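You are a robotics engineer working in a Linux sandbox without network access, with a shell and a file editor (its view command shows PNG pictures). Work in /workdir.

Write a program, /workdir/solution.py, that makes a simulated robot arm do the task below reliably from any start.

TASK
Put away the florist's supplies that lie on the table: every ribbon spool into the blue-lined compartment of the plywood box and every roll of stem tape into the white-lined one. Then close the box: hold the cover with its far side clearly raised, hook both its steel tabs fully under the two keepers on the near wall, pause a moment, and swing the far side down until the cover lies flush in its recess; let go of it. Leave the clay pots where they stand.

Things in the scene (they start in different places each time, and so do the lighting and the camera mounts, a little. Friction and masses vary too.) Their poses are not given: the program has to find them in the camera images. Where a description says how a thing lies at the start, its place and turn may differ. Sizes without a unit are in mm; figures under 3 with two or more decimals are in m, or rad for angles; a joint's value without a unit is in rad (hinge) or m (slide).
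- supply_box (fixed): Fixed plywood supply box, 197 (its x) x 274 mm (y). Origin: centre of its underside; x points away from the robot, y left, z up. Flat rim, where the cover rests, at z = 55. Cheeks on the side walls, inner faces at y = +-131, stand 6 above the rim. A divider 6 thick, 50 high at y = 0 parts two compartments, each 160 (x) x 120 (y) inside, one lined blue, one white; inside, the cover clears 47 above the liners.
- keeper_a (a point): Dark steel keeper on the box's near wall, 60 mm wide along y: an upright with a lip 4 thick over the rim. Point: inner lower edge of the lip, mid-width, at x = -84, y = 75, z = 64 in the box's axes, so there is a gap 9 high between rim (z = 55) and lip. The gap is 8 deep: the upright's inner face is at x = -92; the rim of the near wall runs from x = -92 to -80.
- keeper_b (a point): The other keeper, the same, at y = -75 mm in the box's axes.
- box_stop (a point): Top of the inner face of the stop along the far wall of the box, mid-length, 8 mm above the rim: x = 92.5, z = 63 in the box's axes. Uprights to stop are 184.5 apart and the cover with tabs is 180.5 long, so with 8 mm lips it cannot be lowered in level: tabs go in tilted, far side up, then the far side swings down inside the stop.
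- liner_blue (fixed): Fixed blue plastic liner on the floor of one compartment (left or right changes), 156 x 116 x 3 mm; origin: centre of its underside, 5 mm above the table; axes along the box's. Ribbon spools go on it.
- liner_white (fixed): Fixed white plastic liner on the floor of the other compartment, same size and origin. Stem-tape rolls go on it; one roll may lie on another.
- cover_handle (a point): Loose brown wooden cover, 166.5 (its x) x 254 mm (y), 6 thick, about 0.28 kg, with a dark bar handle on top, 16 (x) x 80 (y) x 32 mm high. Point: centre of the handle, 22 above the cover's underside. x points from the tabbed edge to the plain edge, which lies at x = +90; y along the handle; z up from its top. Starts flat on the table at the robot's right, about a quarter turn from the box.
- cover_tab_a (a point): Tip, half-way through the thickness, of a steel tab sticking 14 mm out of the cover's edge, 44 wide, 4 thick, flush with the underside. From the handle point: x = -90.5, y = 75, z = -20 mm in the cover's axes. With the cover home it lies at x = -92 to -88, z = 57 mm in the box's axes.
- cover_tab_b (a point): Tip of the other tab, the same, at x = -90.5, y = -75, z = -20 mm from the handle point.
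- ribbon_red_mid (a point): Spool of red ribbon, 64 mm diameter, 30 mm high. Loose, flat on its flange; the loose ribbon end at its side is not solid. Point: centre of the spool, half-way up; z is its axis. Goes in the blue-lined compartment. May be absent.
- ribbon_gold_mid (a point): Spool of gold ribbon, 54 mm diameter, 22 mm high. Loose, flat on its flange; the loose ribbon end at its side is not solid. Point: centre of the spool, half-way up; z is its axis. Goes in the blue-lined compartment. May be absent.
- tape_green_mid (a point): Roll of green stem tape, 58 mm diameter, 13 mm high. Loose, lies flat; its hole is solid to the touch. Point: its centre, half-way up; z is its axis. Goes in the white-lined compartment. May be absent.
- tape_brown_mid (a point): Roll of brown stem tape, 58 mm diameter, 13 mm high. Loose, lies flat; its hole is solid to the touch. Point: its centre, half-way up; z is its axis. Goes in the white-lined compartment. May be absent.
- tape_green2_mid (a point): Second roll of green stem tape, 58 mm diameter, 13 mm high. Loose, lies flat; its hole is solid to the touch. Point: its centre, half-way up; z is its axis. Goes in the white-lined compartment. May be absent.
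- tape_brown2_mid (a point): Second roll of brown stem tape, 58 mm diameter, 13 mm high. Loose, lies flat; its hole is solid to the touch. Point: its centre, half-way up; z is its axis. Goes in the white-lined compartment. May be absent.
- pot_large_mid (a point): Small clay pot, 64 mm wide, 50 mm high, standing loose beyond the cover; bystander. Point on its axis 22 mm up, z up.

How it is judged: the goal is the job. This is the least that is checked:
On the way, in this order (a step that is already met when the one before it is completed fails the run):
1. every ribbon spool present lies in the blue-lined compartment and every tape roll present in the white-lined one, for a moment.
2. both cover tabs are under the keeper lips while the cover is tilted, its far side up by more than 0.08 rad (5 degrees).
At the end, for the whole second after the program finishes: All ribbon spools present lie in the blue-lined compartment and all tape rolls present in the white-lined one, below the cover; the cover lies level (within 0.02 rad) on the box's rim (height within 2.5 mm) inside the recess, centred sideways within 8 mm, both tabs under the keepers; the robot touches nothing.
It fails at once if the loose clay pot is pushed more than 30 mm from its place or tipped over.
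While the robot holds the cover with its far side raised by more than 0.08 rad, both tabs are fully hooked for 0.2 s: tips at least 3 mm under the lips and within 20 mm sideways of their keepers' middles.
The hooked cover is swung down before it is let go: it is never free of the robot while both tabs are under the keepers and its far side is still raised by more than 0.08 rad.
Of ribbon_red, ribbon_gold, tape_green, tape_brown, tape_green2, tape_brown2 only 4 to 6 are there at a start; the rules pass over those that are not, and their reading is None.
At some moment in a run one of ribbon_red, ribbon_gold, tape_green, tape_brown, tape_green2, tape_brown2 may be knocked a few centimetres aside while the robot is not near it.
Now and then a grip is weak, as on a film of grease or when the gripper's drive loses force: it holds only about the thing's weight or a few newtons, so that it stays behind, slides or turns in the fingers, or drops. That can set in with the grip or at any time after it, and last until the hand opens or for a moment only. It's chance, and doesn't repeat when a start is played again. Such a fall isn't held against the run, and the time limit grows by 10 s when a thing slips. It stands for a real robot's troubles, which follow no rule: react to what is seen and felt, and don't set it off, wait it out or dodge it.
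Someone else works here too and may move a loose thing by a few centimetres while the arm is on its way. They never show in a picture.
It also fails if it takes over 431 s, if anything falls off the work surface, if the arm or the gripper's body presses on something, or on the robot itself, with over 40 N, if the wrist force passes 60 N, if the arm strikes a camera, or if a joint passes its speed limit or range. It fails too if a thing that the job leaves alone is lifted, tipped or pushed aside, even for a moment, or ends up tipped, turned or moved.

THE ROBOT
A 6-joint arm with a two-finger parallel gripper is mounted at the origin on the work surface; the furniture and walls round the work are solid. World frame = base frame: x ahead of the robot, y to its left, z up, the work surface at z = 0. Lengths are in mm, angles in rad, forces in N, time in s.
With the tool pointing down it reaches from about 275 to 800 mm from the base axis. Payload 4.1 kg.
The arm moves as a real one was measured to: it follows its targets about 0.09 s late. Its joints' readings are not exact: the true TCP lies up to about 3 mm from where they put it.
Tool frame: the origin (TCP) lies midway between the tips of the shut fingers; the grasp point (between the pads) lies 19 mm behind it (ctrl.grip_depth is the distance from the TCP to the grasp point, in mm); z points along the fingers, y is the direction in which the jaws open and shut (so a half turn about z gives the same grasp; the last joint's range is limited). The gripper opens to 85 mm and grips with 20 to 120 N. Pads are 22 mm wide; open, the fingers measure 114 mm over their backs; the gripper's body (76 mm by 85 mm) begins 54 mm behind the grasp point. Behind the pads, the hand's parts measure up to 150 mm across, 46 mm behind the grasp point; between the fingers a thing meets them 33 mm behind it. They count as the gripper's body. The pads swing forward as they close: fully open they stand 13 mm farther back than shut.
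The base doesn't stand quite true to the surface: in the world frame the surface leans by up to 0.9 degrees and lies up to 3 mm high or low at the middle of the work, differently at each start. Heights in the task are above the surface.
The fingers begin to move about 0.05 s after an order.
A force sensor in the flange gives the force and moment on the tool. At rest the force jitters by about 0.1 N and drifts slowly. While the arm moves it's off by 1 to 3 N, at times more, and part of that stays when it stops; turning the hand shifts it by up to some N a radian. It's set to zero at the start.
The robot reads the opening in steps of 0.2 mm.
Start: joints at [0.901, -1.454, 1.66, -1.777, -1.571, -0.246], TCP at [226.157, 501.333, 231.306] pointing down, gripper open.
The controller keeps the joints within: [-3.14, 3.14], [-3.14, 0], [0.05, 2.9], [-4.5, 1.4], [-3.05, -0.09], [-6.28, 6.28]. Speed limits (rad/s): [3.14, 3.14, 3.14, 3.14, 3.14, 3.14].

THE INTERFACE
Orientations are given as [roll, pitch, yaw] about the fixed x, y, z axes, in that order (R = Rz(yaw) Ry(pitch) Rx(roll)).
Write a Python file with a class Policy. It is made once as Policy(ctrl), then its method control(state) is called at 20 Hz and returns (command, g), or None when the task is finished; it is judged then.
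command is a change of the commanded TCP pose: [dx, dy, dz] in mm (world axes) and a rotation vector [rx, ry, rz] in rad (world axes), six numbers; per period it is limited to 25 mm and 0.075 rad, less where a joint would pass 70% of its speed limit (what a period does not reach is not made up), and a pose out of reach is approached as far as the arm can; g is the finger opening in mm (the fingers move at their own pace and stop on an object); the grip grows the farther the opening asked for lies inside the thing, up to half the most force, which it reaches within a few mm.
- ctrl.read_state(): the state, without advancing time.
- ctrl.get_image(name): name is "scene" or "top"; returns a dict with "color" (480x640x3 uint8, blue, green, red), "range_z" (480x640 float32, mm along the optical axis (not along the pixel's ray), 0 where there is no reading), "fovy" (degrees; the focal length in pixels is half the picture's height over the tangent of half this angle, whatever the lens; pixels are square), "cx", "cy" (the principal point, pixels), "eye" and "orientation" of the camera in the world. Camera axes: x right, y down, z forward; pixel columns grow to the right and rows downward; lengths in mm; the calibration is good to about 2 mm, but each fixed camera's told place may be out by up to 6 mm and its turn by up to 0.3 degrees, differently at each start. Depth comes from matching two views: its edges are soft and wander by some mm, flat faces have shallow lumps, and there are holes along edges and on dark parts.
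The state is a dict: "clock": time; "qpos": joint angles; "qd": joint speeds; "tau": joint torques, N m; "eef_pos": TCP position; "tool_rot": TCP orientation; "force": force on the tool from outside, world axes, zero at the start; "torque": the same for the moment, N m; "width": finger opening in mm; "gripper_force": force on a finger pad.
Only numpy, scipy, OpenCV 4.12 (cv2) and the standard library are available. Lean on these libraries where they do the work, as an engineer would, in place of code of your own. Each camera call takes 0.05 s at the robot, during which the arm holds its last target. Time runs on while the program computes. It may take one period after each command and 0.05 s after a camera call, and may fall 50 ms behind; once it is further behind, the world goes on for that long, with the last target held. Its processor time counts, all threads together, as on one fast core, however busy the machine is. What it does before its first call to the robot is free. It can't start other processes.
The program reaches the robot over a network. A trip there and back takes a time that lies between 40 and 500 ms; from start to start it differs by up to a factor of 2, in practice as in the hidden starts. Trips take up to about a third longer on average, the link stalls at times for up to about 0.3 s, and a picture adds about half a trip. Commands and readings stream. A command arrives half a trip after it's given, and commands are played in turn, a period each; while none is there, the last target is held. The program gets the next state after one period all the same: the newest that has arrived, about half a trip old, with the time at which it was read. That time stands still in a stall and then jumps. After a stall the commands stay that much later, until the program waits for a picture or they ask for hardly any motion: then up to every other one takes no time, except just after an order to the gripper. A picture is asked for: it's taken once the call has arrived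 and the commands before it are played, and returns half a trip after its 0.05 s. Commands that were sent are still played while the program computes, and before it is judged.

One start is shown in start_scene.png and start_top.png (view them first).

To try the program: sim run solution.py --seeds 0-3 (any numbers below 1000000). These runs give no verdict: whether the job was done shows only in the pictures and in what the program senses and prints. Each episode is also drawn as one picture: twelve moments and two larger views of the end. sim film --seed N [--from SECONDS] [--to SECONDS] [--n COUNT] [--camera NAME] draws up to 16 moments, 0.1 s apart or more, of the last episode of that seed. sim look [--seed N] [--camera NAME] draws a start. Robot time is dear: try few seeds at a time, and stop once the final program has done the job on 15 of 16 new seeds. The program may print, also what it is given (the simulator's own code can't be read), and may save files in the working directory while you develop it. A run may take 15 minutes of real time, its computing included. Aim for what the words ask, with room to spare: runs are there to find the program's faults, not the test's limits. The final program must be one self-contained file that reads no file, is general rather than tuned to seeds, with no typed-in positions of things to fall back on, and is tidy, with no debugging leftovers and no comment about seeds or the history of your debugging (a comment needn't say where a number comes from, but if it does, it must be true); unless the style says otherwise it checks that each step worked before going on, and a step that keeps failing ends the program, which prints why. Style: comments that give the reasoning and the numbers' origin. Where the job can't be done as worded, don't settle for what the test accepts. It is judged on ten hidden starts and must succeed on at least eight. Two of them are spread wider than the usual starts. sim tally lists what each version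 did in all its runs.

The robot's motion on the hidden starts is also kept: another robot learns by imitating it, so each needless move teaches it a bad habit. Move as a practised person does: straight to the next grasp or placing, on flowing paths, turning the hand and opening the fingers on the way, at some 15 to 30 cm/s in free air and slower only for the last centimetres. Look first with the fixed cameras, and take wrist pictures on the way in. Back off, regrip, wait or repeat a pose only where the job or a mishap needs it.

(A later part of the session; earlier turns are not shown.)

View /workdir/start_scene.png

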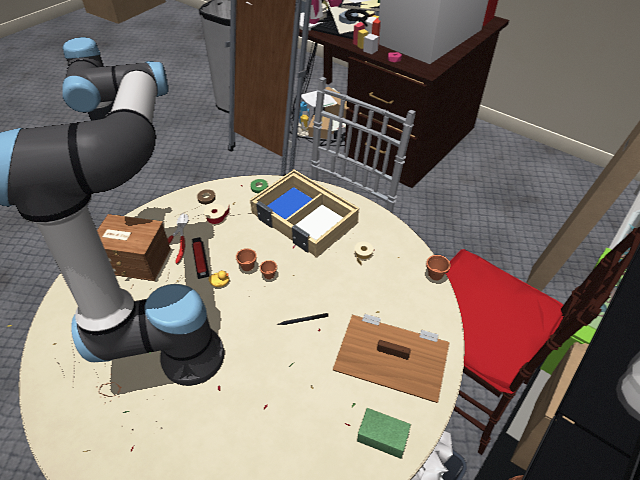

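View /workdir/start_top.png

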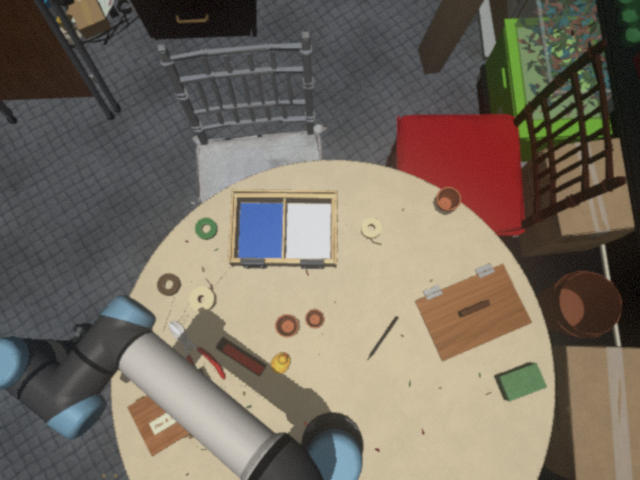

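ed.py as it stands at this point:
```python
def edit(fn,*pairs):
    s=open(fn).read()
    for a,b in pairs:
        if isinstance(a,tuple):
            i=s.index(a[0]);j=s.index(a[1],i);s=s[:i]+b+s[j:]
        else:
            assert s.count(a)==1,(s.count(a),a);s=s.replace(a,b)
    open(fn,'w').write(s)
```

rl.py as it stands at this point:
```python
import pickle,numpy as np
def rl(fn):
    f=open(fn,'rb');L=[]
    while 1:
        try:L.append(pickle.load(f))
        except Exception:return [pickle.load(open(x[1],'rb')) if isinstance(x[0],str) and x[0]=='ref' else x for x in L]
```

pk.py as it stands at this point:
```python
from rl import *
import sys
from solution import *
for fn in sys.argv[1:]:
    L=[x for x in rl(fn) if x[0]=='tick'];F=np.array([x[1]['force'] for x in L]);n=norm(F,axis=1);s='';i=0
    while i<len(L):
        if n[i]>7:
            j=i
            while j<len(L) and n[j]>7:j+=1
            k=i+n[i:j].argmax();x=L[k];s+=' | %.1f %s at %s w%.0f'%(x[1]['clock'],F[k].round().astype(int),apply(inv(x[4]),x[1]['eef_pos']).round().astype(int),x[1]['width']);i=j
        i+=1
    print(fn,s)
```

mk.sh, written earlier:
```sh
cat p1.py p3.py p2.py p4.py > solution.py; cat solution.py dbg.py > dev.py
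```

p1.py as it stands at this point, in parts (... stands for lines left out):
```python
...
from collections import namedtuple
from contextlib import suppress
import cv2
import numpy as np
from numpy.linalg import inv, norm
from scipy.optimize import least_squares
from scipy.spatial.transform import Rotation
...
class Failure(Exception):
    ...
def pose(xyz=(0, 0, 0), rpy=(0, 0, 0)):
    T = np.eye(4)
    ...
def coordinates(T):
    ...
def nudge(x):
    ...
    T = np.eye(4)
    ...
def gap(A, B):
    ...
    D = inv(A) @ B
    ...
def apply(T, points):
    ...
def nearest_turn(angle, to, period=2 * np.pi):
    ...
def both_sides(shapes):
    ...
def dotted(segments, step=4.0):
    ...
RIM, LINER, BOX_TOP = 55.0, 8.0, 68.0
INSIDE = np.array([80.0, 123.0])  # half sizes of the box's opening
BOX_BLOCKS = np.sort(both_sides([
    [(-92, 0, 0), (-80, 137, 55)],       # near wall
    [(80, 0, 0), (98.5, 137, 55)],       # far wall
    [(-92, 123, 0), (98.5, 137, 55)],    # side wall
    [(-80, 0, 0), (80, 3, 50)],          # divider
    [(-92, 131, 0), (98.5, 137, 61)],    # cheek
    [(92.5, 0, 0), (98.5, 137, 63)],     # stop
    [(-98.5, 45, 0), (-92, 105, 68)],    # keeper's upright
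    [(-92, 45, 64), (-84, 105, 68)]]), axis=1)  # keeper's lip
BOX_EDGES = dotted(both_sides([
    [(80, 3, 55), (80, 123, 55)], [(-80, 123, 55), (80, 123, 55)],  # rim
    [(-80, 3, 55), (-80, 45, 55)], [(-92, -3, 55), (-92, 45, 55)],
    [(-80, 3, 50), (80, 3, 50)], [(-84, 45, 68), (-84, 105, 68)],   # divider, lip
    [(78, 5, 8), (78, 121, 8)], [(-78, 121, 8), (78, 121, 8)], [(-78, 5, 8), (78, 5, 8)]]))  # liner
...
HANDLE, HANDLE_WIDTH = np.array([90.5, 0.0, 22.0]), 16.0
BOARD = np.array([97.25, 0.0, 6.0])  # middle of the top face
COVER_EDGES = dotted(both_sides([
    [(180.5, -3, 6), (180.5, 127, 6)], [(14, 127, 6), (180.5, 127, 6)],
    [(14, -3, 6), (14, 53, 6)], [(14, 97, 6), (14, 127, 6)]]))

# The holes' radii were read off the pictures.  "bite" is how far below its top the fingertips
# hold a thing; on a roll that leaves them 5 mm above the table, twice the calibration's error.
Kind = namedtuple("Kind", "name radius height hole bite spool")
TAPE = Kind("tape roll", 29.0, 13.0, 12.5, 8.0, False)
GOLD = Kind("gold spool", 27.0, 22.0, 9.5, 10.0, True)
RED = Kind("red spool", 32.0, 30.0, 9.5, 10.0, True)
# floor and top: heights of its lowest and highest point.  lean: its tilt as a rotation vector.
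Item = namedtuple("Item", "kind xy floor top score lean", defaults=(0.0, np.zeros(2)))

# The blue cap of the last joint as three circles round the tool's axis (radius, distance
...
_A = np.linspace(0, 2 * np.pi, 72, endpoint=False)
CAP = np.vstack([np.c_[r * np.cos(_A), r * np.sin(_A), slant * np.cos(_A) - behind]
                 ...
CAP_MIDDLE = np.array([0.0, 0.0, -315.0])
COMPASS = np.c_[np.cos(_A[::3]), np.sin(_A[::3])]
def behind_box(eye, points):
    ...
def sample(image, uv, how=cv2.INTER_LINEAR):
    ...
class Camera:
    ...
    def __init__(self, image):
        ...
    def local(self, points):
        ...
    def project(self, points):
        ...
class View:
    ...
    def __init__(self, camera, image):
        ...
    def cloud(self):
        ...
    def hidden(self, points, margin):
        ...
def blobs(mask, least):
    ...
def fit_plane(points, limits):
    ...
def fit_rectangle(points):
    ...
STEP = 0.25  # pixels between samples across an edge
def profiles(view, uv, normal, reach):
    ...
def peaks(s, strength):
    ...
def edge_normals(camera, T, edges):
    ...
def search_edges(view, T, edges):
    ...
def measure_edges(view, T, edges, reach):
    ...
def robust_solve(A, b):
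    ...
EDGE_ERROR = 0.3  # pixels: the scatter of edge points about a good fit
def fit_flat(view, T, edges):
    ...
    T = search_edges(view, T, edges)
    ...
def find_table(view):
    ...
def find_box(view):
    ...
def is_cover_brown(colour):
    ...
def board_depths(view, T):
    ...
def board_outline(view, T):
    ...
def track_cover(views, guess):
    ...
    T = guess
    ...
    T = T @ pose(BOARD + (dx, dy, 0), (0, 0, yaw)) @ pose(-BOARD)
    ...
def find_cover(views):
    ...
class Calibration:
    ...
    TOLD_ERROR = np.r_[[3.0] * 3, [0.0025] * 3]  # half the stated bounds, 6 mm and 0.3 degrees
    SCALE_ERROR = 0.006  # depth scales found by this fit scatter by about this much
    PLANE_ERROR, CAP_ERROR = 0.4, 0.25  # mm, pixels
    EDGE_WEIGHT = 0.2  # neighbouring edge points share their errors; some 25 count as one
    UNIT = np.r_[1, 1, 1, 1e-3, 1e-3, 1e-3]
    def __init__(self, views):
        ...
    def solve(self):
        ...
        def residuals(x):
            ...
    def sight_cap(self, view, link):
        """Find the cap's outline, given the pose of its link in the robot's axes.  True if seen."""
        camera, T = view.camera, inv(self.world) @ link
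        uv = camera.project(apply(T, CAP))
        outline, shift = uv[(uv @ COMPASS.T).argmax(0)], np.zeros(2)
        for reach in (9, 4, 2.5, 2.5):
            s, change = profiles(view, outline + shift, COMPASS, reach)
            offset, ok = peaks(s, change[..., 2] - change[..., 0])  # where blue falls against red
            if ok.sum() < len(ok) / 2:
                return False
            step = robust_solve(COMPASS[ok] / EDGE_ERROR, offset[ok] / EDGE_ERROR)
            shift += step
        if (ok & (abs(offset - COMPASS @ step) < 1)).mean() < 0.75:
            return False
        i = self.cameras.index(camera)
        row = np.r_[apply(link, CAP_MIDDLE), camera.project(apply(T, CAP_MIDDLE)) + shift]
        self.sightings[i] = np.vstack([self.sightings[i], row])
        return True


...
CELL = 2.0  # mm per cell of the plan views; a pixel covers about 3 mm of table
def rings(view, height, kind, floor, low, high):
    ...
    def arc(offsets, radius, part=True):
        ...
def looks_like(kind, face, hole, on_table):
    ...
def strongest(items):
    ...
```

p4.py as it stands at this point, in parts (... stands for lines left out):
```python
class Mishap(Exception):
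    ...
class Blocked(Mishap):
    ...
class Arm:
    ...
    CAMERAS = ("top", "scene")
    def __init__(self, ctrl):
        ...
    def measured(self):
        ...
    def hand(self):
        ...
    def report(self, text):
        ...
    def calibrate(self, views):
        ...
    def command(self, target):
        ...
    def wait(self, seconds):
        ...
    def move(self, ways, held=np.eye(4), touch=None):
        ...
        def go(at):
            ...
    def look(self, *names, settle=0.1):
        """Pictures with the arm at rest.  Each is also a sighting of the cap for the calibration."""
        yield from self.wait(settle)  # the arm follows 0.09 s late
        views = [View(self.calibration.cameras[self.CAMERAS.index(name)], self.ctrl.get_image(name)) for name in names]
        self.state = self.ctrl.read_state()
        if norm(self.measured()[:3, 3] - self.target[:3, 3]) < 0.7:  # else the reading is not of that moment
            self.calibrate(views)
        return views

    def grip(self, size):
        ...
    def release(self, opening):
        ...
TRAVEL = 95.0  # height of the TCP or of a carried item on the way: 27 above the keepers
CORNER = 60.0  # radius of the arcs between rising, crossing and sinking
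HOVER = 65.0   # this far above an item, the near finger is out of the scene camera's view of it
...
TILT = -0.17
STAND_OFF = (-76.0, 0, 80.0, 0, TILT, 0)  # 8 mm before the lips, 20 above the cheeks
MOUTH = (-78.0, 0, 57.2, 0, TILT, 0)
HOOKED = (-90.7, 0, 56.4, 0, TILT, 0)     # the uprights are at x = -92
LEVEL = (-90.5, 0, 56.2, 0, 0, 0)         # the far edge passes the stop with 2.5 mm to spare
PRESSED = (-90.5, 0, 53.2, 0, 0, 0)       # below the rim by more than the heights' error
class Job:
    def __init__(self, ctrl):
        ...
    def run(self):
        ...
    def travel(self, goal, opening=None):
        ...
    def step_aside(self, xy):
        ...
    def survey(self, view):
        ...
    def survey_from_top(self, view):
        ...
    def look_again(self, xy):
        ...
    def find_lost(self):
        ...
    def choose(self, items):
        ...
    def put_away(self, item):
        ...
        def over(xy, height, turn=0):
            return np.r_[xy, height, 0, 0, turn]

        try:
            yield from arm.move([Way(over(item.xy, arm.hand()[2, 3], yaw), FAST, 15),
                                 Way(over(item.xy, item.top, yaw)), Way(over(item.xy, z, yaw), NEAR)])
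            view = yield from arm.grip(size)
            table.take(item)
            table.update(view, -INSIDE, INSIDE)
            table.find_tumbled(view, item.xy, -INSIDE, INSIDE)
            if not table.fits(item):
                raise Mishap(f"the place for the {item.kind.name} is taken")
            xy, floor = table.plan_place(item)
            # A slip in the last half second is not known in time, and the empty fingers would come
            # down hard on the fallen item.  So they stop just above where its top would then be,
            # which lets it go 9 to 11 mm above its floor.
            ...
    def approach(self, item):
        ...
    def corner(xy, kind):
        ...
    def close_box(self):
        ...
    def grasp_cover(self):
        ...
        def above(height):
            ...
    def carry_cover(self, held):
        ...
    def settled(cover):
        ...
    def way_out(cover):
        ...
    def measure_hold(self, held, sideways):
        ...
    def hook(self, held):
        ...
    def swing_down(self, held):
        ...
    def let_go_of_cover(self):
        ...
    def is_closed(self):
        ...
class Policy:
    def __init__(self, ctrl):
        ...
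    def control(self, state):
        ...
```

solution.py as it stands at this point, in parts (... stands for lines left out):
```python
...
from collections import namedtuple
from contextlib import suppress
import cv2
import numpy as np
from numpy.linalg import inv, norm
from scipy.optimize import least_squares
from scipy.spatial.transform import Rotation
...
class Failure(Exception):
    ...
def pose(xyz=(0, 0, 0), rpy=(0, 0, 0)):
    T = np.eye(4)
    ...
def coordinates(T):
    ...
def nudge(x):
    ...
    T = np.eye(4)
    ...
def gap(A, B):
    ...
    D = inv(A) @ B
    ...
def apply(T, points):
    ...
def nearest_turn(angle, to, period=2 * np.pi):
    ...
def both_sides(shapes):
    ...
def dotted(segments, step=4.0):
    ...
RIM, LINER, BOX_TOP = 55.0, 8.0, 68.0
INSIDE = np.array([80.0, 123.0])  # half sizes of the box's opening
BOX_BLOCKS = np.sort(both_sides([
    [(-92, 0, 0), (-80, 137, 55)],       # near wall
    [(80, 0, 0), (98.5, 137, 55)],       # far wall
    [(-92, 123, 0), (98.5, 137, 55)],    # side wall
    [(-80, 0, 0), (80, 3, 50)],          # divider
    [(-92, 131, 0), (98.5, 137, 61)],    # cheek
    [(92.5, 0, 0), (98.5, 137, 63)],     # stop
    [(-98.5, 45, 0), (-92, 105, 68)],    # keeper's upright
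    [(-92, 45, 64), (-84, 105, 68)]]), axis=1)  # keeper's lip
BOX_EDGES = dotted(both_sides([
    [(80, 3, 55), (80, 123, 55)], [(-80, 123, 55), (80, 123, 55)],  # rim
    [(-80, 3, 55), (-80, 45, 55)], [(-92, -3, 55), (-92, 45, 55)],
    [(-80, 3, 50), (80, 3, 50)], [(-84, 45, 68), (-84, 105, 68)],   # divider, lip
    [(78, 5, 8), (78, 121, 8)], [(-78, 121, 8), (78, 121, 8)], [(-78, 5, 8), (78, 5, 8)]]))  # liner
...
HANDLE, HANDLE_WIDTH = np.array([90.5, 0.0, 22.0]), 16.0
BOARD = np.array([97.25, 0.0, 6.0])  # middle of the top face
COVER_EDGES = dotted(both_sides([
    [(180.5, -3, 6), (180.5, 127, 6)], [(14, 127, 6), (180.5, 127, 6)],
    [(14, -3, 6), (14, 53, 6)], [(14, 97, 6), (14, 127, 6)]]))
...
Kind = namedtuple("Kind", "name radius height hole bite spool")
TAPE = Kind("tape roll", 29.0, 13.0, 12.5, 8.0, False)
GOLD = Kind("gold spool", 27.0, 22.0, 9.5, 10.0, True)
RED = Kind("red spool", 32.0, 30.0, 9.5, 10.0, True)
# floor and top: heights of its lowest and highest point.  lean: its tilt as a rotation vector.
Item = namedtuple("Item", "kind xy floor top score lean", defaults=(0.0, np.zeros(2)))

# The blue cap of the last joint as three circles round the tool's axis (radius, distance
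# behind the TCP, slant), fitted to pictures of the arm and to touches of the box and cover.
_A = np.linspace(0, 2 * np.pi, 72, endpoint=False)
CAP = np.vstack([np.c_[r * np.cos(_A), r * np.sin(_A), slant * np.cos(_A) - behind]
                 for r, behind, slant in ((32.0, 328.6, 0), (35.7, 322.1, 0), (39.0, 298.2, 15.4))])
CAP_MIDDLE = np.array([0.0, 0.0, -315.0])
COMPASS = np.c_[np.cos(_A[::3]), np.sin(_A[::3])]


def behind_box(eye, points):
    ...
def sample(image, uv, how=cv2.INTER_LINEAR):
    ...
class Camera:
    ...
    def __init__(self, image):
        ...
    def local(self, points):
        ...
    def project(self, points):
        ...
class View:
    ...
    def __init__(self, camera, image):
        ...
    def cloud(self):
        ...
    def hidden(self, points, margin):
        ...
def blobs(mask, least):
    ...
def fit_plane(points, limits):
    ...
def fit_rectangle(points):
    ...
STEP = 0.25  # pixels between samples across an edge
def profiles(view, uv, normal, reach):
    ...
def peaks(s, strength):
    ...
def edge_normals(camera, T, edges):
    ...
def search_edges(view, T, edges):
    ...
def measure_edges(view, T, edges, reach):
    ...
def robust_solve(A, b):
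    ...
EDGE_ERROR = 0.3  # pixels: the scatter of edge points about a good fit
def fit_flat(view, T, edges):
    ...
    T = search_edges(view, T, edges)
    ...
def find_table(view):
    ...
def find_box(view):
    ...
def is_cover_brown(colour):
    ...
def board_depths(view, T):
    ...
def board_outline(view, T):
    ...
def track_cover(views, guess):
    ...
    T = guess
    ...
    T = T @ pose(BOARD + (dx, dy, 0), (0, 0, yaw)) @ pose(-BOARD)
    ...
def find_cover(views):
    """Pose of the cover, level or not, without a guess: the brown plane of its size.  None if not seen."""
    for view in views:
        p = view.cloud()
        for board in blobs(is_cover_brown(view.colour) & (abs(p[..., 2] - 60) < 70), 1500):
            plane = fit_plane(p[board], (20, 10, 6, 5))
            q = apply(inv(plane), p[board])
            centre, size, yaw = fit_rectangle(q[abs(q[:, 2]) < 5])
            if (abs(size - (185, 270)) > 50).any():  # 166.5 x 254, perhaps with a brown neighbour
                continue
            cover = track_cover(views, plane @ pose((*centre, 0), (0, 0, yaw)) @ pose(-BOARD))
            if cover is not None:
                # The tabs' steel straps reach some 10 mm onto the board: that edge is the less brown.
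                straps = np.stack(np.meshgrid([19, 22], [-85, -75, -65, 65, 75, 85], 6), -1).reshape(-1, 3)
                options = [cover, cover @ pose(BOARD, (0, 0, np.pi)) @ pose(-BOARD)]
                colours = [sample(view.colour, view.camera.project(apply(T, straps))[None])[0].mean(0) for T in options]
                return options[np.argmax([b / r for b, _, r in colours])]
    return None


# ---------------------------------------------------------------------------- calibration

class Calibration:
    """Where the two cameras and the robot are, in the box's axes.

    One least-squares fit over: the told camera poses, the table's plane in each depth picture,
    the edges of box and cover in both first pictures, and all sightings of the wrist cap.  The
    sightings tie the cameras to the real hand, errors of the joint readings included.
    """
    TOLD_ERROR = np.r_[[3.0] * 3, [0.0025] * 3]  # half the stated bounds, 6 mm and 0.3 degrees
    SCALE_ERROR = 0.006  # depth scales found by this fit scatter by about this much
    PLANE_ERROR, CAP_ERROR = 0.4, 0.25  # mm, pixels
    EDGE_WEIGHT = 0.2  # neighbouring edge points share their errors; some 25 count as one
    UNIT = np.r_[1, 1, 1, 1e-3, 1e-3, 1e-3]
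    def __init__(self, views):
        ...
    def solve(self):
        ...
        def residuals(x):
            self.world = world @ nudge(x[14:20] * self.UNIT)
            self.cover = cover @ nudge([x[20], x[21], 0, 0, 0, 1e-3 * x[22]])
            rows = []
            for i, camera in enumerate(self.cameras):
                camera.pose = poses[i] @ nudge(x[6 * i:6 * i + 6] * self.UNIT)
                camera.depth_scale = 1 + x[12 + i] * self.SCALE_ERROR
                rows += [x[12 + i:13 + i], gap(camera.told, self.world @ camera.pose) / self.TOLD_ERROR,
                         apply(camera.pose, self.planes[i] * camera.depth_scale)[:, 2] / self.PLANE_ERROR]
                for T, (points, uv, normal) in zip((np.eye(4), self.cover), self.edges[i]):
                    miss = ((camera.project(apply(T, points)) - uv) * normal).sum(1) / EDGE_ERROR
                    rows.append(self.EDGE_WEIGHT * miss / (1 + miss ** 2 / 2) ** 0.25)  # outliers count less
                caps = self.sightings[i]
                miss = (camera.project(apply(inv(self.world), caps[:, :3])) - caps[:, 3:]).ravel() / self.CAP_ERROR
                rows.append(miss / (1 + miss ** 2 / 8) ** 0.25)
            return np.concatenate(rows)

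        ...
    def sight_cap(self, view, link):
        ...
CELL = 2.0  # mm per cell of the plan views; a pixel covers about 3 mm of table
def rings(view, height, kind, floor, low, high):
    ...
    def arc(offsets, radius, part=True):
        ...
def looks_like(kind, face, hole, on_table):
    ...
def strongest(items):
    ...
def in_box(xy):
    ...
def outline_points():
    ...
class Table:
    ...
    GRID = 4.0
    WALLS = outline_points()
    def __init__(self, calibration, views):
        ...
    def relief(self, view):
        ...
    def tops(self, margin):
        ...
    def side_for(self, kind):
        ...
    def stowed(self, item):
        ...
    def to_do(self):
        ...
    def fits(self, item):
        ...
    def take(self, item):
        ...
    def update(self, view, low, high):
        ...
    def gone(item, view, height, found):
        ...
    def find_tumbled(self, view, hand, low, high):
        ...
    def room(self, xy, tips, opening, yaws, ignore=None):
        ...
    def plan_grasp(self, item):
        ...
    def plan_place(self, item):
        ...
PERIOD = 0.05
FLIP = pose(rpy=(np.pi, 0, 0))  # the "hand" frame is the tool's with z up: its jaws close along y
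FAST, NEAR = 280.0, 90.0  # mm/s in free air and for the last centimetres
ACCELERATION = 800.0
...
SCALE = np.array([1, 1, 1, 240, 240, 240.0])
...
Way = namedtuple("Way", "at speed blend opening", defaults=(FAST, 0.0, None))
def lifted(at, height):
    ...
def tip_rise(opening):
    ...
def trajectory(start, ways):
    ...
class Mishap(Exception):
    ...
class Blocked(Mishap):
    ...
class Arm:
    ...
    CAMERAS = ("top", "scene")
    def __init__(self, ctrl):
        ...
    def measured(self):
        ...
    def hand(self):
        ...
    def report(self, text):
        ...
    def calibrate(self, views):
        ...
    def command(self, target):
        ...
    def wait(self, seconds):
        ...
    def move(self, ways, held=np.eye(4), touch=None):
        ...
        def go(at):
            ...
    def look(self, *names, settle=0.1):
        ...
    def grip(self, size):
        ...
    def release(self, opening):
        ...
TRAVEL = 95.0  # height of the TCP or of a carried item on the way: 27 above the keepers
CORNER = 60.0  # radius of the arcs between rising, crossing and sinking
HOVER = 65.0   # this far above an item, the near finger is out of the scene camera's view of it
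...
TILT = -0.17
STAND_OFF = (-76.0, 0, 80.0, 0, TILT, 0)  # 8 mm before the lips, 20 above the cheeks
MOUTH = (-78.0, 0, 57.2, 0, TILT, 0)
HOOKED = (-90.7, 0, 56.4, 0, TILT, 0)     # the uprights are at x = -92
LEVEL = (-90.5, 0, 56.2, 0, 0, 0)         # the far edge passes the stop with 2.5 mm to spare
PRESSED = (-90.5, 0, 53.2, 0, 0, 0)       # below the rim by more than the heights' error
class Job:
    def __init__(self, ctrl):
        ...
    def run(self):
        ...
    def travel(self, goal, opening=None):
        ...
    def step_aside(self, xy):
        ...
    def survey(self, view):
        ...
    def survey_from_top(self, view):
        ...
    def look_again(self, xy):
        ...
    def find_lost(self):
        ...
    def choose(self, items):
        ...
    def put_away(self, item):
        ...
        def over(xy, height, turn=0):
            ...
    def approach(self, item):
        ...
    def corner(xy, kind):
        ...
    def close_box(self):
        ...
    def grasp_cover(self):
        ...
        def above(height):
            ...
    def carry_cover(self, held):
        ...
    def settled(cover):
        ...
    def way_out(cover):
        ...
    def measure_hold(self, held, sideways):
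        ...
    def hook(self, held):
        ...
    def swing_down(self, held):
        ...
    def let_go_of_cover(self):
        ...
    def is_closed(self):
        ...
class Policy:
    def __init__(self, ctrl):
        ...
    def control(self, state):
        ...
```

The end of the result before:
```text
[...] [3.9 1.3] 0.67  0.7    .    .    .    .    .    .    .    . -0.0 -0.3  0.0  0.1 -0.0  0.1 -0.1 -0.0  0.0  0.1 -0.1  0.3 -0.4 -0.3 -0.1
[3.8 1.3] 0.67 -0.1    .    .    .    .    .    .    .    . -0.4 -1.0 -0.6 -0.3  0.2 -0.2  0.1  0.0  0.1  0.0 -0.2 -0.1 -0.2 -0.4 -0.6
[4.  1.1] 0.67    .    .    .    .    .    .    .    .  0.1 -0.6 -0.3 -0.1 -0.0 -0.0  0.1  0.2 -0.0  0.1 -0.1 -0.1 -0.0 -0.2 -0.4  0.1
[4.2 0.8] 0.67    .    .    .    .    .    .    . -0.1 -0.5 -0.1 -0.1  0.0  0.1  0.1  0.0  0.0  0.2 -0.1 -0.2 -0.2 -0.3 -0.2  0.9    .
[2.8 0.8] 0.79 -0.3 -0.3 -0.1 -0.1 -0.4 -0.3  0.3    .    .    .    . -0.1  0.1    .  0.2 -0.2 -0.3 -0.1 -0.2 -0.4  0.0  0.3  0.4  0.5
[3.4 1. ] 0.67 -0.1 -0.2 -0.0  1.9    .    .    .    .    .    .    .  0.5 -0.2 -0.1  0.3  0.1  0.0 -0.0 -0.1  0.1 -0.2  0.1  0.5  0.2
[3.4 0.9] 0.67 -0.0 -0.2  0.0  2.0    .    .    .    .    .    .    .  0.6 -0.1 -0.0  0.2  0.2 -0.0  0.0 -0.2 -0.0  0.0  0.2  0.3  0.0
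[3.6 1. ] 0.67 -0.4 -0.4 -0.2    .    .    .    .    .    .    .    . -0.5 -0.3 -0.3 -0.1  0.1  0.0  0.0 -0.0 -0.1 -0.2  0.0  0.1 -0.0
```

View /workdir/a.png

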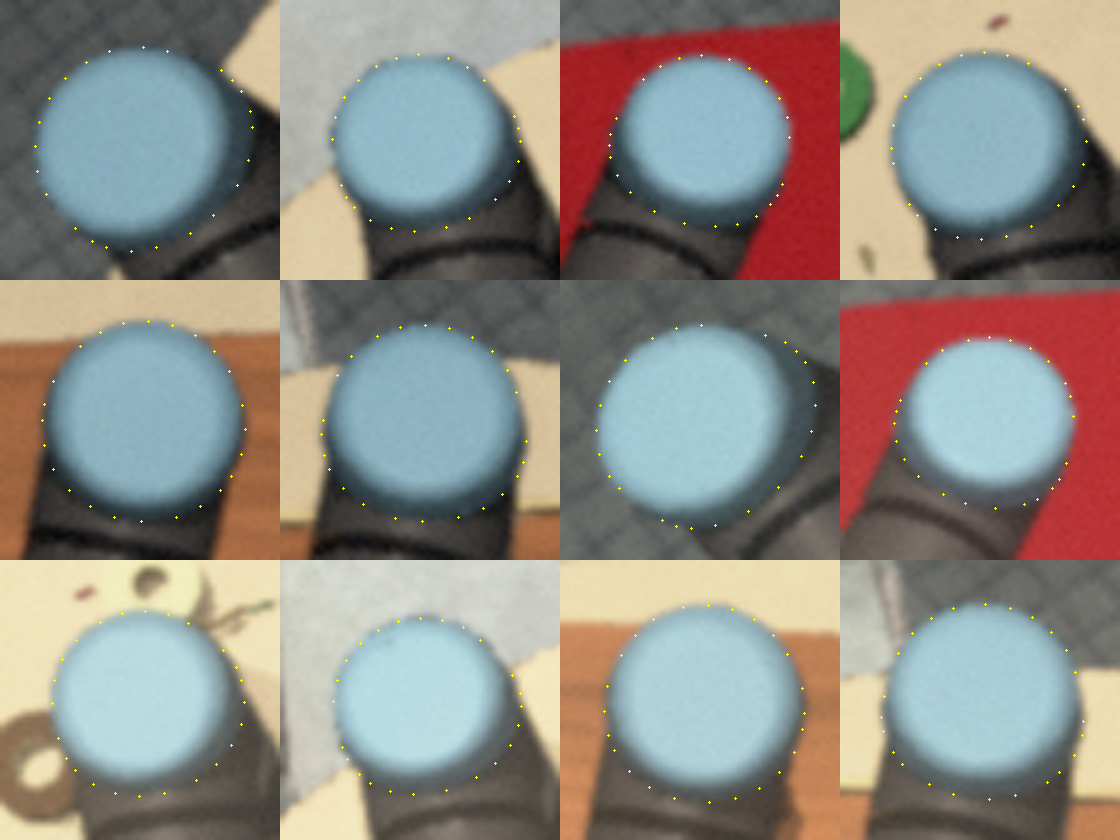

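```bash
cd /workdir; cp p1.py p1.bak; python3 - <<'E'
from ed import edit
edit('p1.py',
("""            if ok.sum() < len(ok) / 2:
                return False
""","""            if ok.sum() < 9:
                return False
"""),
("""        if (ok & (abs(offset - COMPASS @ step) < 1)).mean() < 0.75:
""","""        # Its shaded side often has no edge against the dark arm; 9 of the 24 points fix a circle.
        if (ok & (abs(offset - COMPASS @ step) < 0.7)).sum() < max(9, 0.7 * ok.sum()):
"""))
edit('p4.py',
("""        if norm(self.measured()[:3, 3] - self.target[:3, 3]) < 0.7:  # else the reading is not of that moment
""","""        # The reading must be of that moment: at rest, on target but for the 1 mm that a grip lifts the hand.
        if norm(self.measured()[:3, 3] - self.target[:3, 3]) < 2 and norm(self.state["qd"]) < 0.02:
"""))
E
sh mk.sh; cat > t25.py <<'E'
from rl import *
import sys,solution as S,cv2
from solution import *
np.set_printoptions(precision=1,suppress=True,linewidth=250)
for fn in sys.argv[1:]:
    L=rl(fn);I=[x for x in L if x[0]=='img']
    if len(I)<8: continue
    V=[S.View(S.Camera(x[2]),x[2]) for x in I[:2]];cal=S.Calibration(V);tick=None;W=[];flags=''
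    def lk(st): return S.pose(st['eef_pos'],st['tool_rot'])@S.pose(rpy=(0,0,-st['qpos'][5]))
    if cal.sight_cap(V[1],lk(I[1][3])):cal.solve()
    W.append(cal.world)
    for x in L:
        if x[0]=='tick':tick=x
        if x[0]=='img' and tick:
            st=x[3];d=norm(st['eef_pos']-S.apply(tick[4],tick[2][:3]))
            if norm(st['qd'])>.02: flags+='!';continue
            ok=cal.sight_cap(S.View(cal.cameras[('top','scene').index(x[1])],x[2]),lk(st));flags+=x[1][0] if ok else x[1][0].upper()
            if ok:cal.solve()
            W.append(cal.world)
    P=apply(W[-1],[(-100,300,0),(100,-200,0)]);E=np.array([(apply(inv(w),P)-apply(inv(W[-1]),P)) for w in W])
    res=[np.sqrt(((c.project(apply(inv(cal.world),s[:,:3]))-s[:,3:])**2).mean()) for c,s in zip(cal.cameras,cal.sightings)]
    print(fn[-12:],flags,'rms px %.2f %.2f'%tuple(res),'old-final',(apply(inv(tick[4]),P)-apply(inv(W[-1]),P))[0]);print('    z err',E[:8,0,2],'xy',norm(E[:8,0,:2],axis=1))
E
python3 t25.py $(ls -t data/r_*.pkl)
```

```text
32182447.pkl tstststststststtststs rms px 0.18 0.17 old-final [ 1.4  1.5 -1.4]
    z err [-4.7 -3.2 -3.3 -3.1 -2.2 -1.  -1.1 -0.7] xy [5.9 2.3 2.2 2.1 2.1 1.  1.  0.7]
59954200.pkl tststststtstststtststs rms px 0.15 0.13 old-final [ 0.2 -0.  -0.1]
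    z err [-1.5 -0.8 -1.1 -0.9  0.   0.1 -0.1  0. ] xy [3.  1.  0.9 0.6 0.4 0.4 0.4 0.3]
66658560.pkl tstststststststtststs rms px 0.15 0.15 old-final [ 0.7  0.3 -0.5]
    z err [-2.  -2.5 -2.7 -2.7 -1.8 -1.3 -0.2  0.1] xy [3.3 1.8 1.5 1.3 1.2 0.5 0.2 0. ]
33845080.pkl tststststsststststtssttststs rms px 0.17 0.11 old-final [-0.1  0.1 -0. ]
    z err [-1.3 -0.7 -1.  -0.9 -0.   0.1 -0.   0.1] xy [2.8 0.8 0.8 0.6 0.4 0.3 0.4 0.2]
28095550.pkl tstsstststststststststststtststs rms px 0.15 0.12 old-final [ 0.3  0.4 -0.1]
    z err [-2.2 -1.8 -1.8 -1.6 -1.1 -1.  -0.3 -0.1] xy [3.4 2.1 1.6 1.6 1.  0.9 0.5 0.4]
28148508.pkl tstsstsstsstststststststtststs rms px 0.13 0.14 old-final [-0.  -0.   0.1]
    z err [-1.8 -1.9 -1.6 -1.7 -1.3 -1.2 -1.2 -0.7] xy [3.5 1.5 1.3 1.2 1.1 1.  0.9 0.6]
28150026.pkl tststsststststststtssttststs rms px 0.19 0.12 old-final [ 0.5  0.  -0.3]
    z err [-2.3 -1.5 -1.9 -1.6 -1.1 -1.2 -1.2 -1. ] xy [5.8 2.1 1.5 1.4 1.  0.6 0.4 0.3]
28149233.pkl tststststststs rms px 0.21 0.12 old-final [ 1.5  0.4 -0.7]
    z err [-2.3 -1.4 -1.5 -1.3 -0.9 -0.1  0.5 -0.5] xy [5.1 2.2 1.8 1.8 1.5 0.9 0.6 0.4]
```

```bash
cd /workdir; cat >> t25.py <<'E'
    print('     ',*['%.1f %s'%(1e3*(c.depth_scale-1),gap(c.told,cal.world@c.pose)*[1,1,1,1e3,1e3,1e3]) for c in cal.cameras])
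E
python3 t25.py $(ls -t data/r_*.pkl) | grep -v -e 'z err' -e pkl; ls t*.py e*.py data/e2* | tr '\n' ' '; grep -l e2_ *.py
```

```text
      1.0 [-3.6 -1.6 -4.8  1.2 -3.9  1.4] 1.8 [-0.7  3.2 -1.4  1.6 -2.6 -1.9]
      1.3 [ 0.3  5.5 -2.2  0.5 -3.   3.7] 3.4 [-0.6 -1.8 -1.5  1.8 -3.7 -1.8]
      3.4 [ 2.6 -3.4 -2.2  3.6 -2.6 -2. ] 0.9 [ 1.5 -2.1 -3.6  1.9  1.3  3.4]
      1.5 [ 0.5  4.9 -2.6  0.1 -3.1  3.2] 3.2 [-0.5 -2.2 -1.5  1.6 -3.8 -2. ]
      6.7 [-0.4  2.8 -6.4  3.  -3.5  0.7] 2.6 [ 5.2 -0.9 -2.1 -0.6 -2.5 -1.3]
      6.5 [-2.9 -2.5 -5.3  0.3 -0.5  3.9] 2.8 [ 3.7  3.6 -5.2  0.3  1.7 -0.8]
      5.7 [ 3.4 -3.3 -3.6  1.1  0.1 -0.9] -0.9 [ 0.1 -2.7 -0.9  3.7  2.1 -3.7]
      1.6 [-2.1 -3.6 -4.6  4.2 -0.9  0.5] 6.6 [ 4.6 -1.2 -3.1  2.6 -0.3  0.3]
data/e2_1799214487318043535.pkl data/e2_1799214487324531154.pkl data/e2_1799214487332716434.pkl data/e2_1799214487349989373.pkl data/e2_1799214538609413818.pkl data/e2_1799214541051891222.pkl ed.py ends.py exp1.py exp2.py exp3.py t1.py t10.py t11.py t12.py t13.py t14.py t15.py t16.py t17.py t18.py t2.py t20.py t21.py t22.py t23.py t24.py t25.py t3.py t4.py t5.py t6.py t7.py t8.py t9.py exp2.py
t12.py
t17.py
t3.py
t5.py
t7.py
t8.py
```

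```bash
cd /workdir; cat t12.py; cat exp2.py | tail -70
```

```text
from t11 import *
import solution as S,pickle,glob
E2=[pickle.load(open(f,'rb')) for f in sorted(glob.glob('data/e2_*.pkl'))]
cases=[]
for fn,ts in(('data/r_748891320.pkl',((42.0,(-75,0,71,0,-.17,0)),(45.6,(-90.7,0,57,0,-.17,0)),(50.6,(-90.5,0,55,0,0,0)),(56.4,(-76,0,80,0,-.17,0)),(60.1,(-90.7,0,57,0,-.17,0)),(65.2,(-90.5,0,55,0,0,0)))),('data/r_748892860.pkl',((63.9,(-76,0,80,0,-.17,0)),(67.8,(-90.7,0,57,0,-.17,0))))):
    cal,V,L=replay(fn)
    for t,g in ts: cases.append(([v for tt,n,v in V if t-1.2<tt<t+.3][-2:],pose(g[:3],g[3:]),np.eye(4)))
for pics,_ in E2[:4]:
    vs=[View(Camera(pics[0][n]),pics[0][n]) for n in('top','scene')];cal=Calibration(vs)
    cases.append(([View(cal.cameras[1],pics[6]['scene'])],cal.cover,cal.cover));cases.append((vs,cal.cover,cal.cover))
R=[]
for S.FIRST in(.99,.45,.3,.2):
    R.append([coordinates(inv(r)@track_cover(vs,g))*[1,1,1,1e3,1e3,1e3] for vs,g,r in cases])
for row in zip(*R):print(' |'.join(''.join('%6.1f'%v for v in x[:3])+''.join('%5.0f'%v for v in x[3:]) for x in row))
    n,lab,st,_=cv2.connectedComponentsWithStats(cv2.dilate(m.astype(np.uint8),np.ones((3,3))))
    (x,y),(w,h),a=cv2.minAreaRect(P[m&(lab==1+st[1:,4].argmax())][:,:2].copy())
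    a=np.radians(a+(90 if w>h else 0));a=(a+np.pi/2)%np.pi-np.pi/2
    return pose((x-2,y,0),(0,0,a))
def ccover(v):
    P=v.cloud();b,g,r=cv2.split(v.colour)
    m=(r>1.3*g)&(g>1.15*b)&(abs(P[...,2]-6)<10)
    n,lab,st,_=cv2.connectedComponentsWithStats(m.astype(np.uint8))
    (x,y),(w,h),a=cv2.minAreaRect(P[(lab==1+st[1:,4].argmax())][:,:2].copy())
    a=np.radians(a+(90 if w>h else 0));a=(a+np.pi/2)%np.pi+np.pi/2
    return pose((x,y,0),(0,0,a))@pose((-6.75,0,0))
def setup(d,k=0):
    vs={n:View(d[n][k] if isinstance(d[n],list) else d[n]) for n in ('top','scene')}
    for v in vs.values(): v.camera=np.linalg.inv(table_frame(v))@v.told
    T0=coarse(vs['top']);R={}
    for n,v in vs.items():
        e=BOX_EDGES[~behind_box(apply(np.linalg.inv(T0),v.camera[:3,3]),BOX_EDGES[:,0])]
        T,r,ok=fit_flat(v,T0,e);v.camera=np.linalg.inv(T)@v.camera;R[n]=(ok.mean(),np.median(abs(r[ok])))
        T0=T
    return vs,R
import pickle,time
Ro=Rotation
def down(yaw): return Ro.from_euler('xyz',[np.pi,0,yaw])
class Policy:
    def __init__(s, ctrl):
        s.c=ctrl; s.st=ctrl.read_state(); s.p=np.array(s.st['eef_pos']); s.R=Ro.from_euler('xyz',s.st['tool_rot']); s.g=85
        s.pics=[]; s.touches=[]; s.gen=s.run(); s.fn='data/e2_%d.pkl'%time.time_ns()
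    def control(s,state):
        s.st=state
        return next(s.gen,None)
    def step(s,p,R):
        c=np.r_[p-s.p,(R*s.R.inv()).as_rotvec()]; s.p=p.copy(); s.R=R; return c,s.g
    def wait(s,t):
        for _ in range(int(t*20)): yield s.step(s.p,s.R)
    def move(s,p,R,v=250):
        p=apply(s.W,p);R=Ro.from_matrix(s.W[:3,:3])*R;p0=s.p;R0=s.R;rv=(R*R0.inv()).as_rotvec()
        n=int(max(np.linalg.norm(p-p0)/v,np.linalg.norm(rv)/0.7,.3)*20*1.3)
        for i in range(1,n+1):
            u=(1-np.cos(np.pi*i/n))/2
            yield s.step(p0+(p-p0)*u,Ro.from_rotvec(rv*u)*R0)
    def pic(s):
        yield from s.wait(.1)
        a=s.c.get_image('top');b=s.c.get_image('scene');s.pics.append(dict(top=a,scene=b,state=s.c.read_state()))
    def touch(s,d,name):
        yield from s.wait(.9)
        d=s.W[:3,:3]@d;f0=s.st['force']@d;L=[]
        for i in range(500):
            if s.st['force']@d-f0<-2: break
            yield s.step(s.p+.05*d,s.R)
        s.touches.append((name,s.st));pickle.dump((s.pics,s.touches),open(s.fn,'wb'))
        print(name,i,apply(np.linalg.inv(s.W),s.st['eef_pos']).round(1))
        for i in range(6): yield s.step(s.p-d,s.R)
    def run(s):
        yield from s.pic()
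        vs,_=setup(s.pics[0]);A,B=[v.told@np.linalg.inv(v.camera) for v in vs.values()];s.W=A@nudge(gap(A,B)/2)
        C=fit_flat(vs['top'],ccover(vs['top']),COVER_EDGES)[0]
        for p,y in [((-170,400,80),0.7),((0,250,80),0.3),((0,63,100),0)]:
            yield from s.move(p,down(y)); yield from s.pic()
        s.g=0
        yield from s.wait(1)
        yield from s.move((0,63,18),down(0)); yield from s.touch([0,0,-1],'liner')
        yield from s.move((0,63,43),down(0));yield from s.move((57,63,43),down(0)); yield from s.touch([1,0,0],'x')
        yield from s.pic()
        yield from s.move((0,63,43),down(0));yield from s.move((0,63,100),down(0))
        yield from s.move((0,-63,100),down(1.57));yield from s.move((0,-63,43),down(1.57));yield from s.move((0,-100,43),down(1.57)); yield from s.touch([0,-1,0],'y')
        yield from s.pic()
        yield from s.move((0,-63,43),down(1.57));yield from s.move((0,-63,100),down(1.57))
        yield from s.move((40,-230,100),down(.8));yield from s.pic()
        yield from s.move(apply(C,(45,0,100)),down(.8));yield from s.pic()
        yield from s.move(apply(C,(45,0,16)),down(.8));yield from s.touch([0,0,-1],'cover')
```

```bash
cd /workdir; cat > t26.py <<'E'
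import pickle,glob,sys,solution as S
from solution import *
np.set_printoptions(precision=1,suppress=True,linewidth=250)
def lk(st): return S.pose(st['eef_pos'],st['tool_rot'])@S.pose(rpy=(0,0,-st['qpos'][5]))
for f in sorted(glob.glob('data/e2_*.pkl')):
    pics,T=pickle.load(open(f,'rb'))
    vs=[View(Camera(pics[0][n]),pics[0][n]) for n in('top','scene')];cal=Calibration(vs);rows=[]
    def ev(): rows.append([apply(inv(cal.world),st['eef_pos'])[dict(liner=2,x=0,y=1,cover=2).get(n,2)]-dict(liner=8,cover=6,x=69,y=-112).get(n,0) for n,st in T])
    ev()
    for k,p in enumerate(pics):
        for i,n in enumerate(('top','scene')):
            if (k or i): cal.sight_cap(View(cal.cameras[i],p[n]),lk(p['state']))
        cal.solve();ev()
    rows=np.array(rows);print(f[-8:],[len(s) for s in cal.sightings],*['%.1f %s'%(1e3*(c.depth_scale-1),gap(c.told,cal.world@c.pose)[:3]) for c in cal.cameras])
    for (n,_),r in zip(T,rows.T):print('   %6s'%n,r)
E
python3 t26.py
```

```text
3535.pkl [7, 8] 1.2 [ 1.2 -2.9 -3.8] 1.6 [ 2.6 -3.9 -2.5]
    liner [ 3.9 -0.2  0.7  0.1  0.5  0.6  0.8  0.7  0.5]
        x [ 7.7  2.4  0.1 -0.5 -0.7 -0.6 -0.7 -0.6 -0.4]
        y [ 0.4  0.2 -1.5  0.3 -0.1 -0.3 -0.3 -0.2  0.1]
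    cover [3.7 0.4 1.6 1.  1.4 1.5 1.7 1.7 1.5]
1154.pkl [7, 8] 0.3 [-1.4  0.3 -6.1] -0.7 [ 3.8  3.1 -0.9]
    liner [-1.9 -1.2 -0.9 -1.4 -0.8 -0.5 -0.2 -0.3 -0.7]
        x [ 1.5  3.3  1.8  0.9 -0.1 -0.5 -0.7 -0.7 -0.4]
        y [-0.6 -1.1 -1.  -0.5 -0.6 -0.7 -0.7 -0.6 -0.1]
    cover [0.  0.6 1.  0.4 0.9 1.2 1.5 1.4 0.9]
6434.pkl [7, 8] 8.4 [ 3.7  1.5 -1.7] 8.0 [ 4.4 -0.6 -0.3]
    liner [-3.1 -3.3 -2.5 -2.1 -1.8 -0.8  0.1  0.4  0.4]
        x [ 1.4  2.1  0.6  0.2 -0.2 -0.7 -1.1 -1.3 -1.3]
        y [ 0.1 -0.6 -0.8 -0.5  0.3 -0.3 -0.7 -0.7 -0.7]
    cover [-2.6 -2.8 -1.9 -1.5 -1.2 -0.   0.9  1.4  1.5]
9373.pkl [7, 8] 1.5 [ 2.  -2.2 -4.8] 5.8 [ 2.8 -0.7 -2.2]
    liner [ 0.1 -2.5 -2.1 -1.8 -1.5 -0.8 -0.6 -0.2 -0.4]
        x [ 1.3  0.8  0.8  0.1 -0.6 -0.8 -0.9 -1.1 -0.9]
        y [ 0.9 -1.2 -1.1 -0.8 -0.5 -0.7 -0.7 -0.7 -0.5]
    cover [ 1.2 -0.9 -0.6 -0.3  0.1  0.8  1.   1.4  1.1]
3818.pkl [7, 8] 10.5 [ 7.7 -0.5 -2.3] 5.2 [ 4.4 -0.2 -0.5]
    liner [-0.5 -1.4 -2.4 -2.5 -2.2 -1.5 -0.9 -0.8 -0.7]
        x [4.7 0.4 0.3 0.6 0.7 0.5 0.3 0.3 0.2]
        y [-6.9 -3.5 -0.7 -0.1  0.5  0.1 -0.2 -0.2 -0.1]
    cover [ 0.3 -0.6 -1.8 -1.9 -1.4 -0.7  0.1  0.2  0.5]
1222.pkl [7, 8] 1.9 [ 2.8  2.7 -3.2] -6.3 [ 1.  -3.6 -0.5]
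    liner [ 1.2 -0.  -0.  -0.1 -1.4 -0.7 -0.4 -0.4 -0.6]
        x [ 2.6  3.8  0.8 -0.3  0.1 -0.3 -0.5 -0.5 -0.4]
        y [-0.  -1.9 -0.9 -0.9  0.1 -0.4 -0.5 -0.3 -0.2]
    cover [ 2.2  1.2  1.3  1.1 -0.2  0.6  0.8  0.9  0.6]
```

```bash
cd /workdir; cat > t27.py <<'E'
import pickle,glob,sys,re,types,numpy as np
from rl import *
np.set_printoptions(precision=1,suppress=True,linewidth=250)
src=open('solution.py').read()
D=[]
for f in sorted(glob.glob('data/e2_*.pkl')):
    pics,T=pickle.load(open(f,'rb'));D.append(([pics[0]['top'],pics[0]['scene']],[(i,p[n],p['state']) for k,p in enumerate(pics) for i,n in enumerate(('top','scene')) if k or i],T))
for f in glob.glob('data/r_*.pkl'):
    I=[x for x in rl(f) if x[0]=='img']
    if len(I)>8: D.append(([x[2] for x in I[:2]],[(int(x[1]=='scene'),x[2],x[3]) for x in I[1:]],None))
def test(name,s):
    S=types.ModuleType('S');exec(s,S.__dict__);inv=np.linalg.inv;A=[];B=[];G=[]
    for first,seq,T in D:
        cal=S.Calibration([S.View(S.Camera(i),i) for i in first]);W=[]
        for k,(i,im,st) in enumerate(seq):
            cal.sight_cap(S.View(cal.cameras[i],im),S.pose(st['eef_pos'],st['tool_rot'])@S.pose(rpy=(0,0,-st['qpos'][5])))
            if k in(2,4,len(seq)-1):cal.solve();cal.solve();W.append(cal.world)
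        G.append([S.gap(c.told,cal.world@c.pose)[2] for c in cal.cameras]+[1e3*(c.depth_scale-1) for c in cal.cameras])
        if T: A.append([np.mean([S.apply(inv(w),st['eef_pos'])[2]-dict(liner=8,cover=6)[n] for n,st in T if n in('liner','cover')]) for w in W])
        p=S.apply(W[-1],(-100,300,0));B.append([S.apply(inv(w),p)[2] for w in W[:2]])
    print(name,'touch',np.mean(A,0),np.std(A,0),'vs final',np.mean(B,0),np.std(B,0),np.min(B,0),np.mean(G,0),np.std(G,0))
test('base',src)
test('scale',src.replace("rows += [x[12 + i:13 + i],","rows += [x[12 + i:13 + i]-0.55,"))
test('toldz',src.replace("gap(camera.told, self.world @ camera.pose) /","(gap(camera.told, self.world @ camera.pose)+[0,0,3,0,0,0]) /"))
test('cap-2',src.replace("slant * np.cos(_A) - behind]","slant * np.cos(_A) - behind+2]"))
test('edgew',src.replace("EDGE_WEIGHT = 0.2","EDGE_WEIGHT = 0.1"))
test('caperr',src.replace("CAP_ERROR = 0.4, 0.25","CAP_ERROR = 0.4, 0.15"))
E
python3 t27.py
```

```text
base touch [-0.6 -0.7  0.4] [1.3 1.  0.5] vs final [-1.4 -1. ] [1.  0.8] [-3.2 -2.2] [-3.9 -1.9  3.7  2.4] [1.5 1.3 3.1 3.5]
scale touch [-0.3 -0.5  0.5] [1.3 1.  0.5] vs final [-1.3 -0.9] [1.  0.8] [-3.1 -2.1] [-3.9 -2.   3.8  2.6] [1.5 1.3 3.1 3.5]
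toldz touch [-1.3 -1.1  0.4] [1.3 1.  0.4] vs final [-2.1 -1.5] [1.  0.8] [-3.8 -2.8] [-3.9 -2.3  3.8  2.7] [1.5 1.3 3.1 3.5]
cap-2 touch [0.8 0.9 2.4] [1.3 1.  0.5] vs final [-1.9 -1.4] [1.  0.8] [-3.7 -2.5] [-2.  -0.7  3.8  2.6] [1.5 1.3 3.1 3.5]
edgew touch [0.7 0.3 0.5] [1.9 1.4 0.5] vs final [-0.4 -0. ] [1.4 1.1] [-2.4 -1.5] [-3.9 -2.7  3.9  3. ] [1.5 1.2 3.  3.4]
caperr touch [-0.5 -0.6  0.5] [1.3 1.  0.4] vs final [-1.6 -0.9] [1.  0.8] [-3.4 -2.1] [-3.9 -2.3  3.9  2.8] [1.5 1.5 3.1 3.4]
```

```bash
cd /workdir; python3 - <<'E'
from ed import edit
edit('p1.py',
("""on a roll that leaves them 5 mm above the table, twice the calibration's error.""","""on a roll that leaves them 4 mm above the table, three times the scatter of the
# calibrated height at the first grasp (1.3 mm, measured against touches)."""),
("13.0, 12.5, 8.0, False","13.0, 12.5, 9.0, False"))
edit('p4.py',("which lets it go 9 to 11 mm above","which lets it go 10 or 11 mm above"))
E
sh mk.sh; sim run dev.py --seeds 100 | grep -v -e drawn -e printed | cut -c1-200; python3 pk.py $(ls -t data/r_*.pkl | head -1)
```

```text
seed 100: ran (61.61 s, 1.81 s of it while the program computed)
  peaks (forces smoothed over 0.04 s; joint_speed as a share of its limit): {'wrist_N': 19.4, 'joint_speed': 0.26}; upsets: ['tape_brown2 knocked at 16.6 s']
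    data/r_690936924240.pkl
     upd 0.0 + t(-116,282,0|0.83) t(-227,354,0|0.77) t(121,-192,0|0.66) t(-235,439,0|0.57) r(-140,179,0|0.47) g(-15,231,0|0.46) -  []
     upd 19.1 + t(44,-53,8|0.72) - t(36,-63,8|0.84) []
     cover 43.5 1 [  -68.   -342.5     0.      0.      0.  -3054.3] -> [  -67.9  -343.9    -0.4    -5.8    -6.2 -3048.6]
    45.3 s: the grip is weak (14 N); gripping again
     cover 51.3 2 [ -76.    -0.    80.     0.3 -169.9    0.1] -> [ -76.     1.9   80.     1.2 -165.3   -5.8]
     cover 55.1 2 [ -90.7   -0.    56.4    0.1 -169.9    0.1] -> [ -91.1    0.5   57.6    4.4 -162.7   -2.6]
      touch 58.1 3.5 [-90.58   0.01  54.49   0.05   0.29  -0.03]
     cover 60.0 2 [ -90.9    0.3   57.     2.3 -166.3   -1.3] -> [-89.    0.9  54.7  -0.5   1.3  -2.8]
    60.0 s: the supplies are put away and the box is closed
1 run
data/r_690936924240.pkl  | 6.3 [-2  0  8] at [-235  441    0] w55 | 13.2 [-3  4  6] at [ 122 -194    1] w55 | 19.2 [-5  1 12] at [-141  179   15] w62 | 24.8 [-3  1  6] at [-14 231   8] w52 | 25.1 [-3  1  6] at [-14 231   8] w52 | 30.4 [-3  2  9] at [-113  282    0] w55 | 37.5 [-3  1 10] at [-225  356    0] w55 | 58.4 [-6  2 20] at [ 0 -2 67] w15
```

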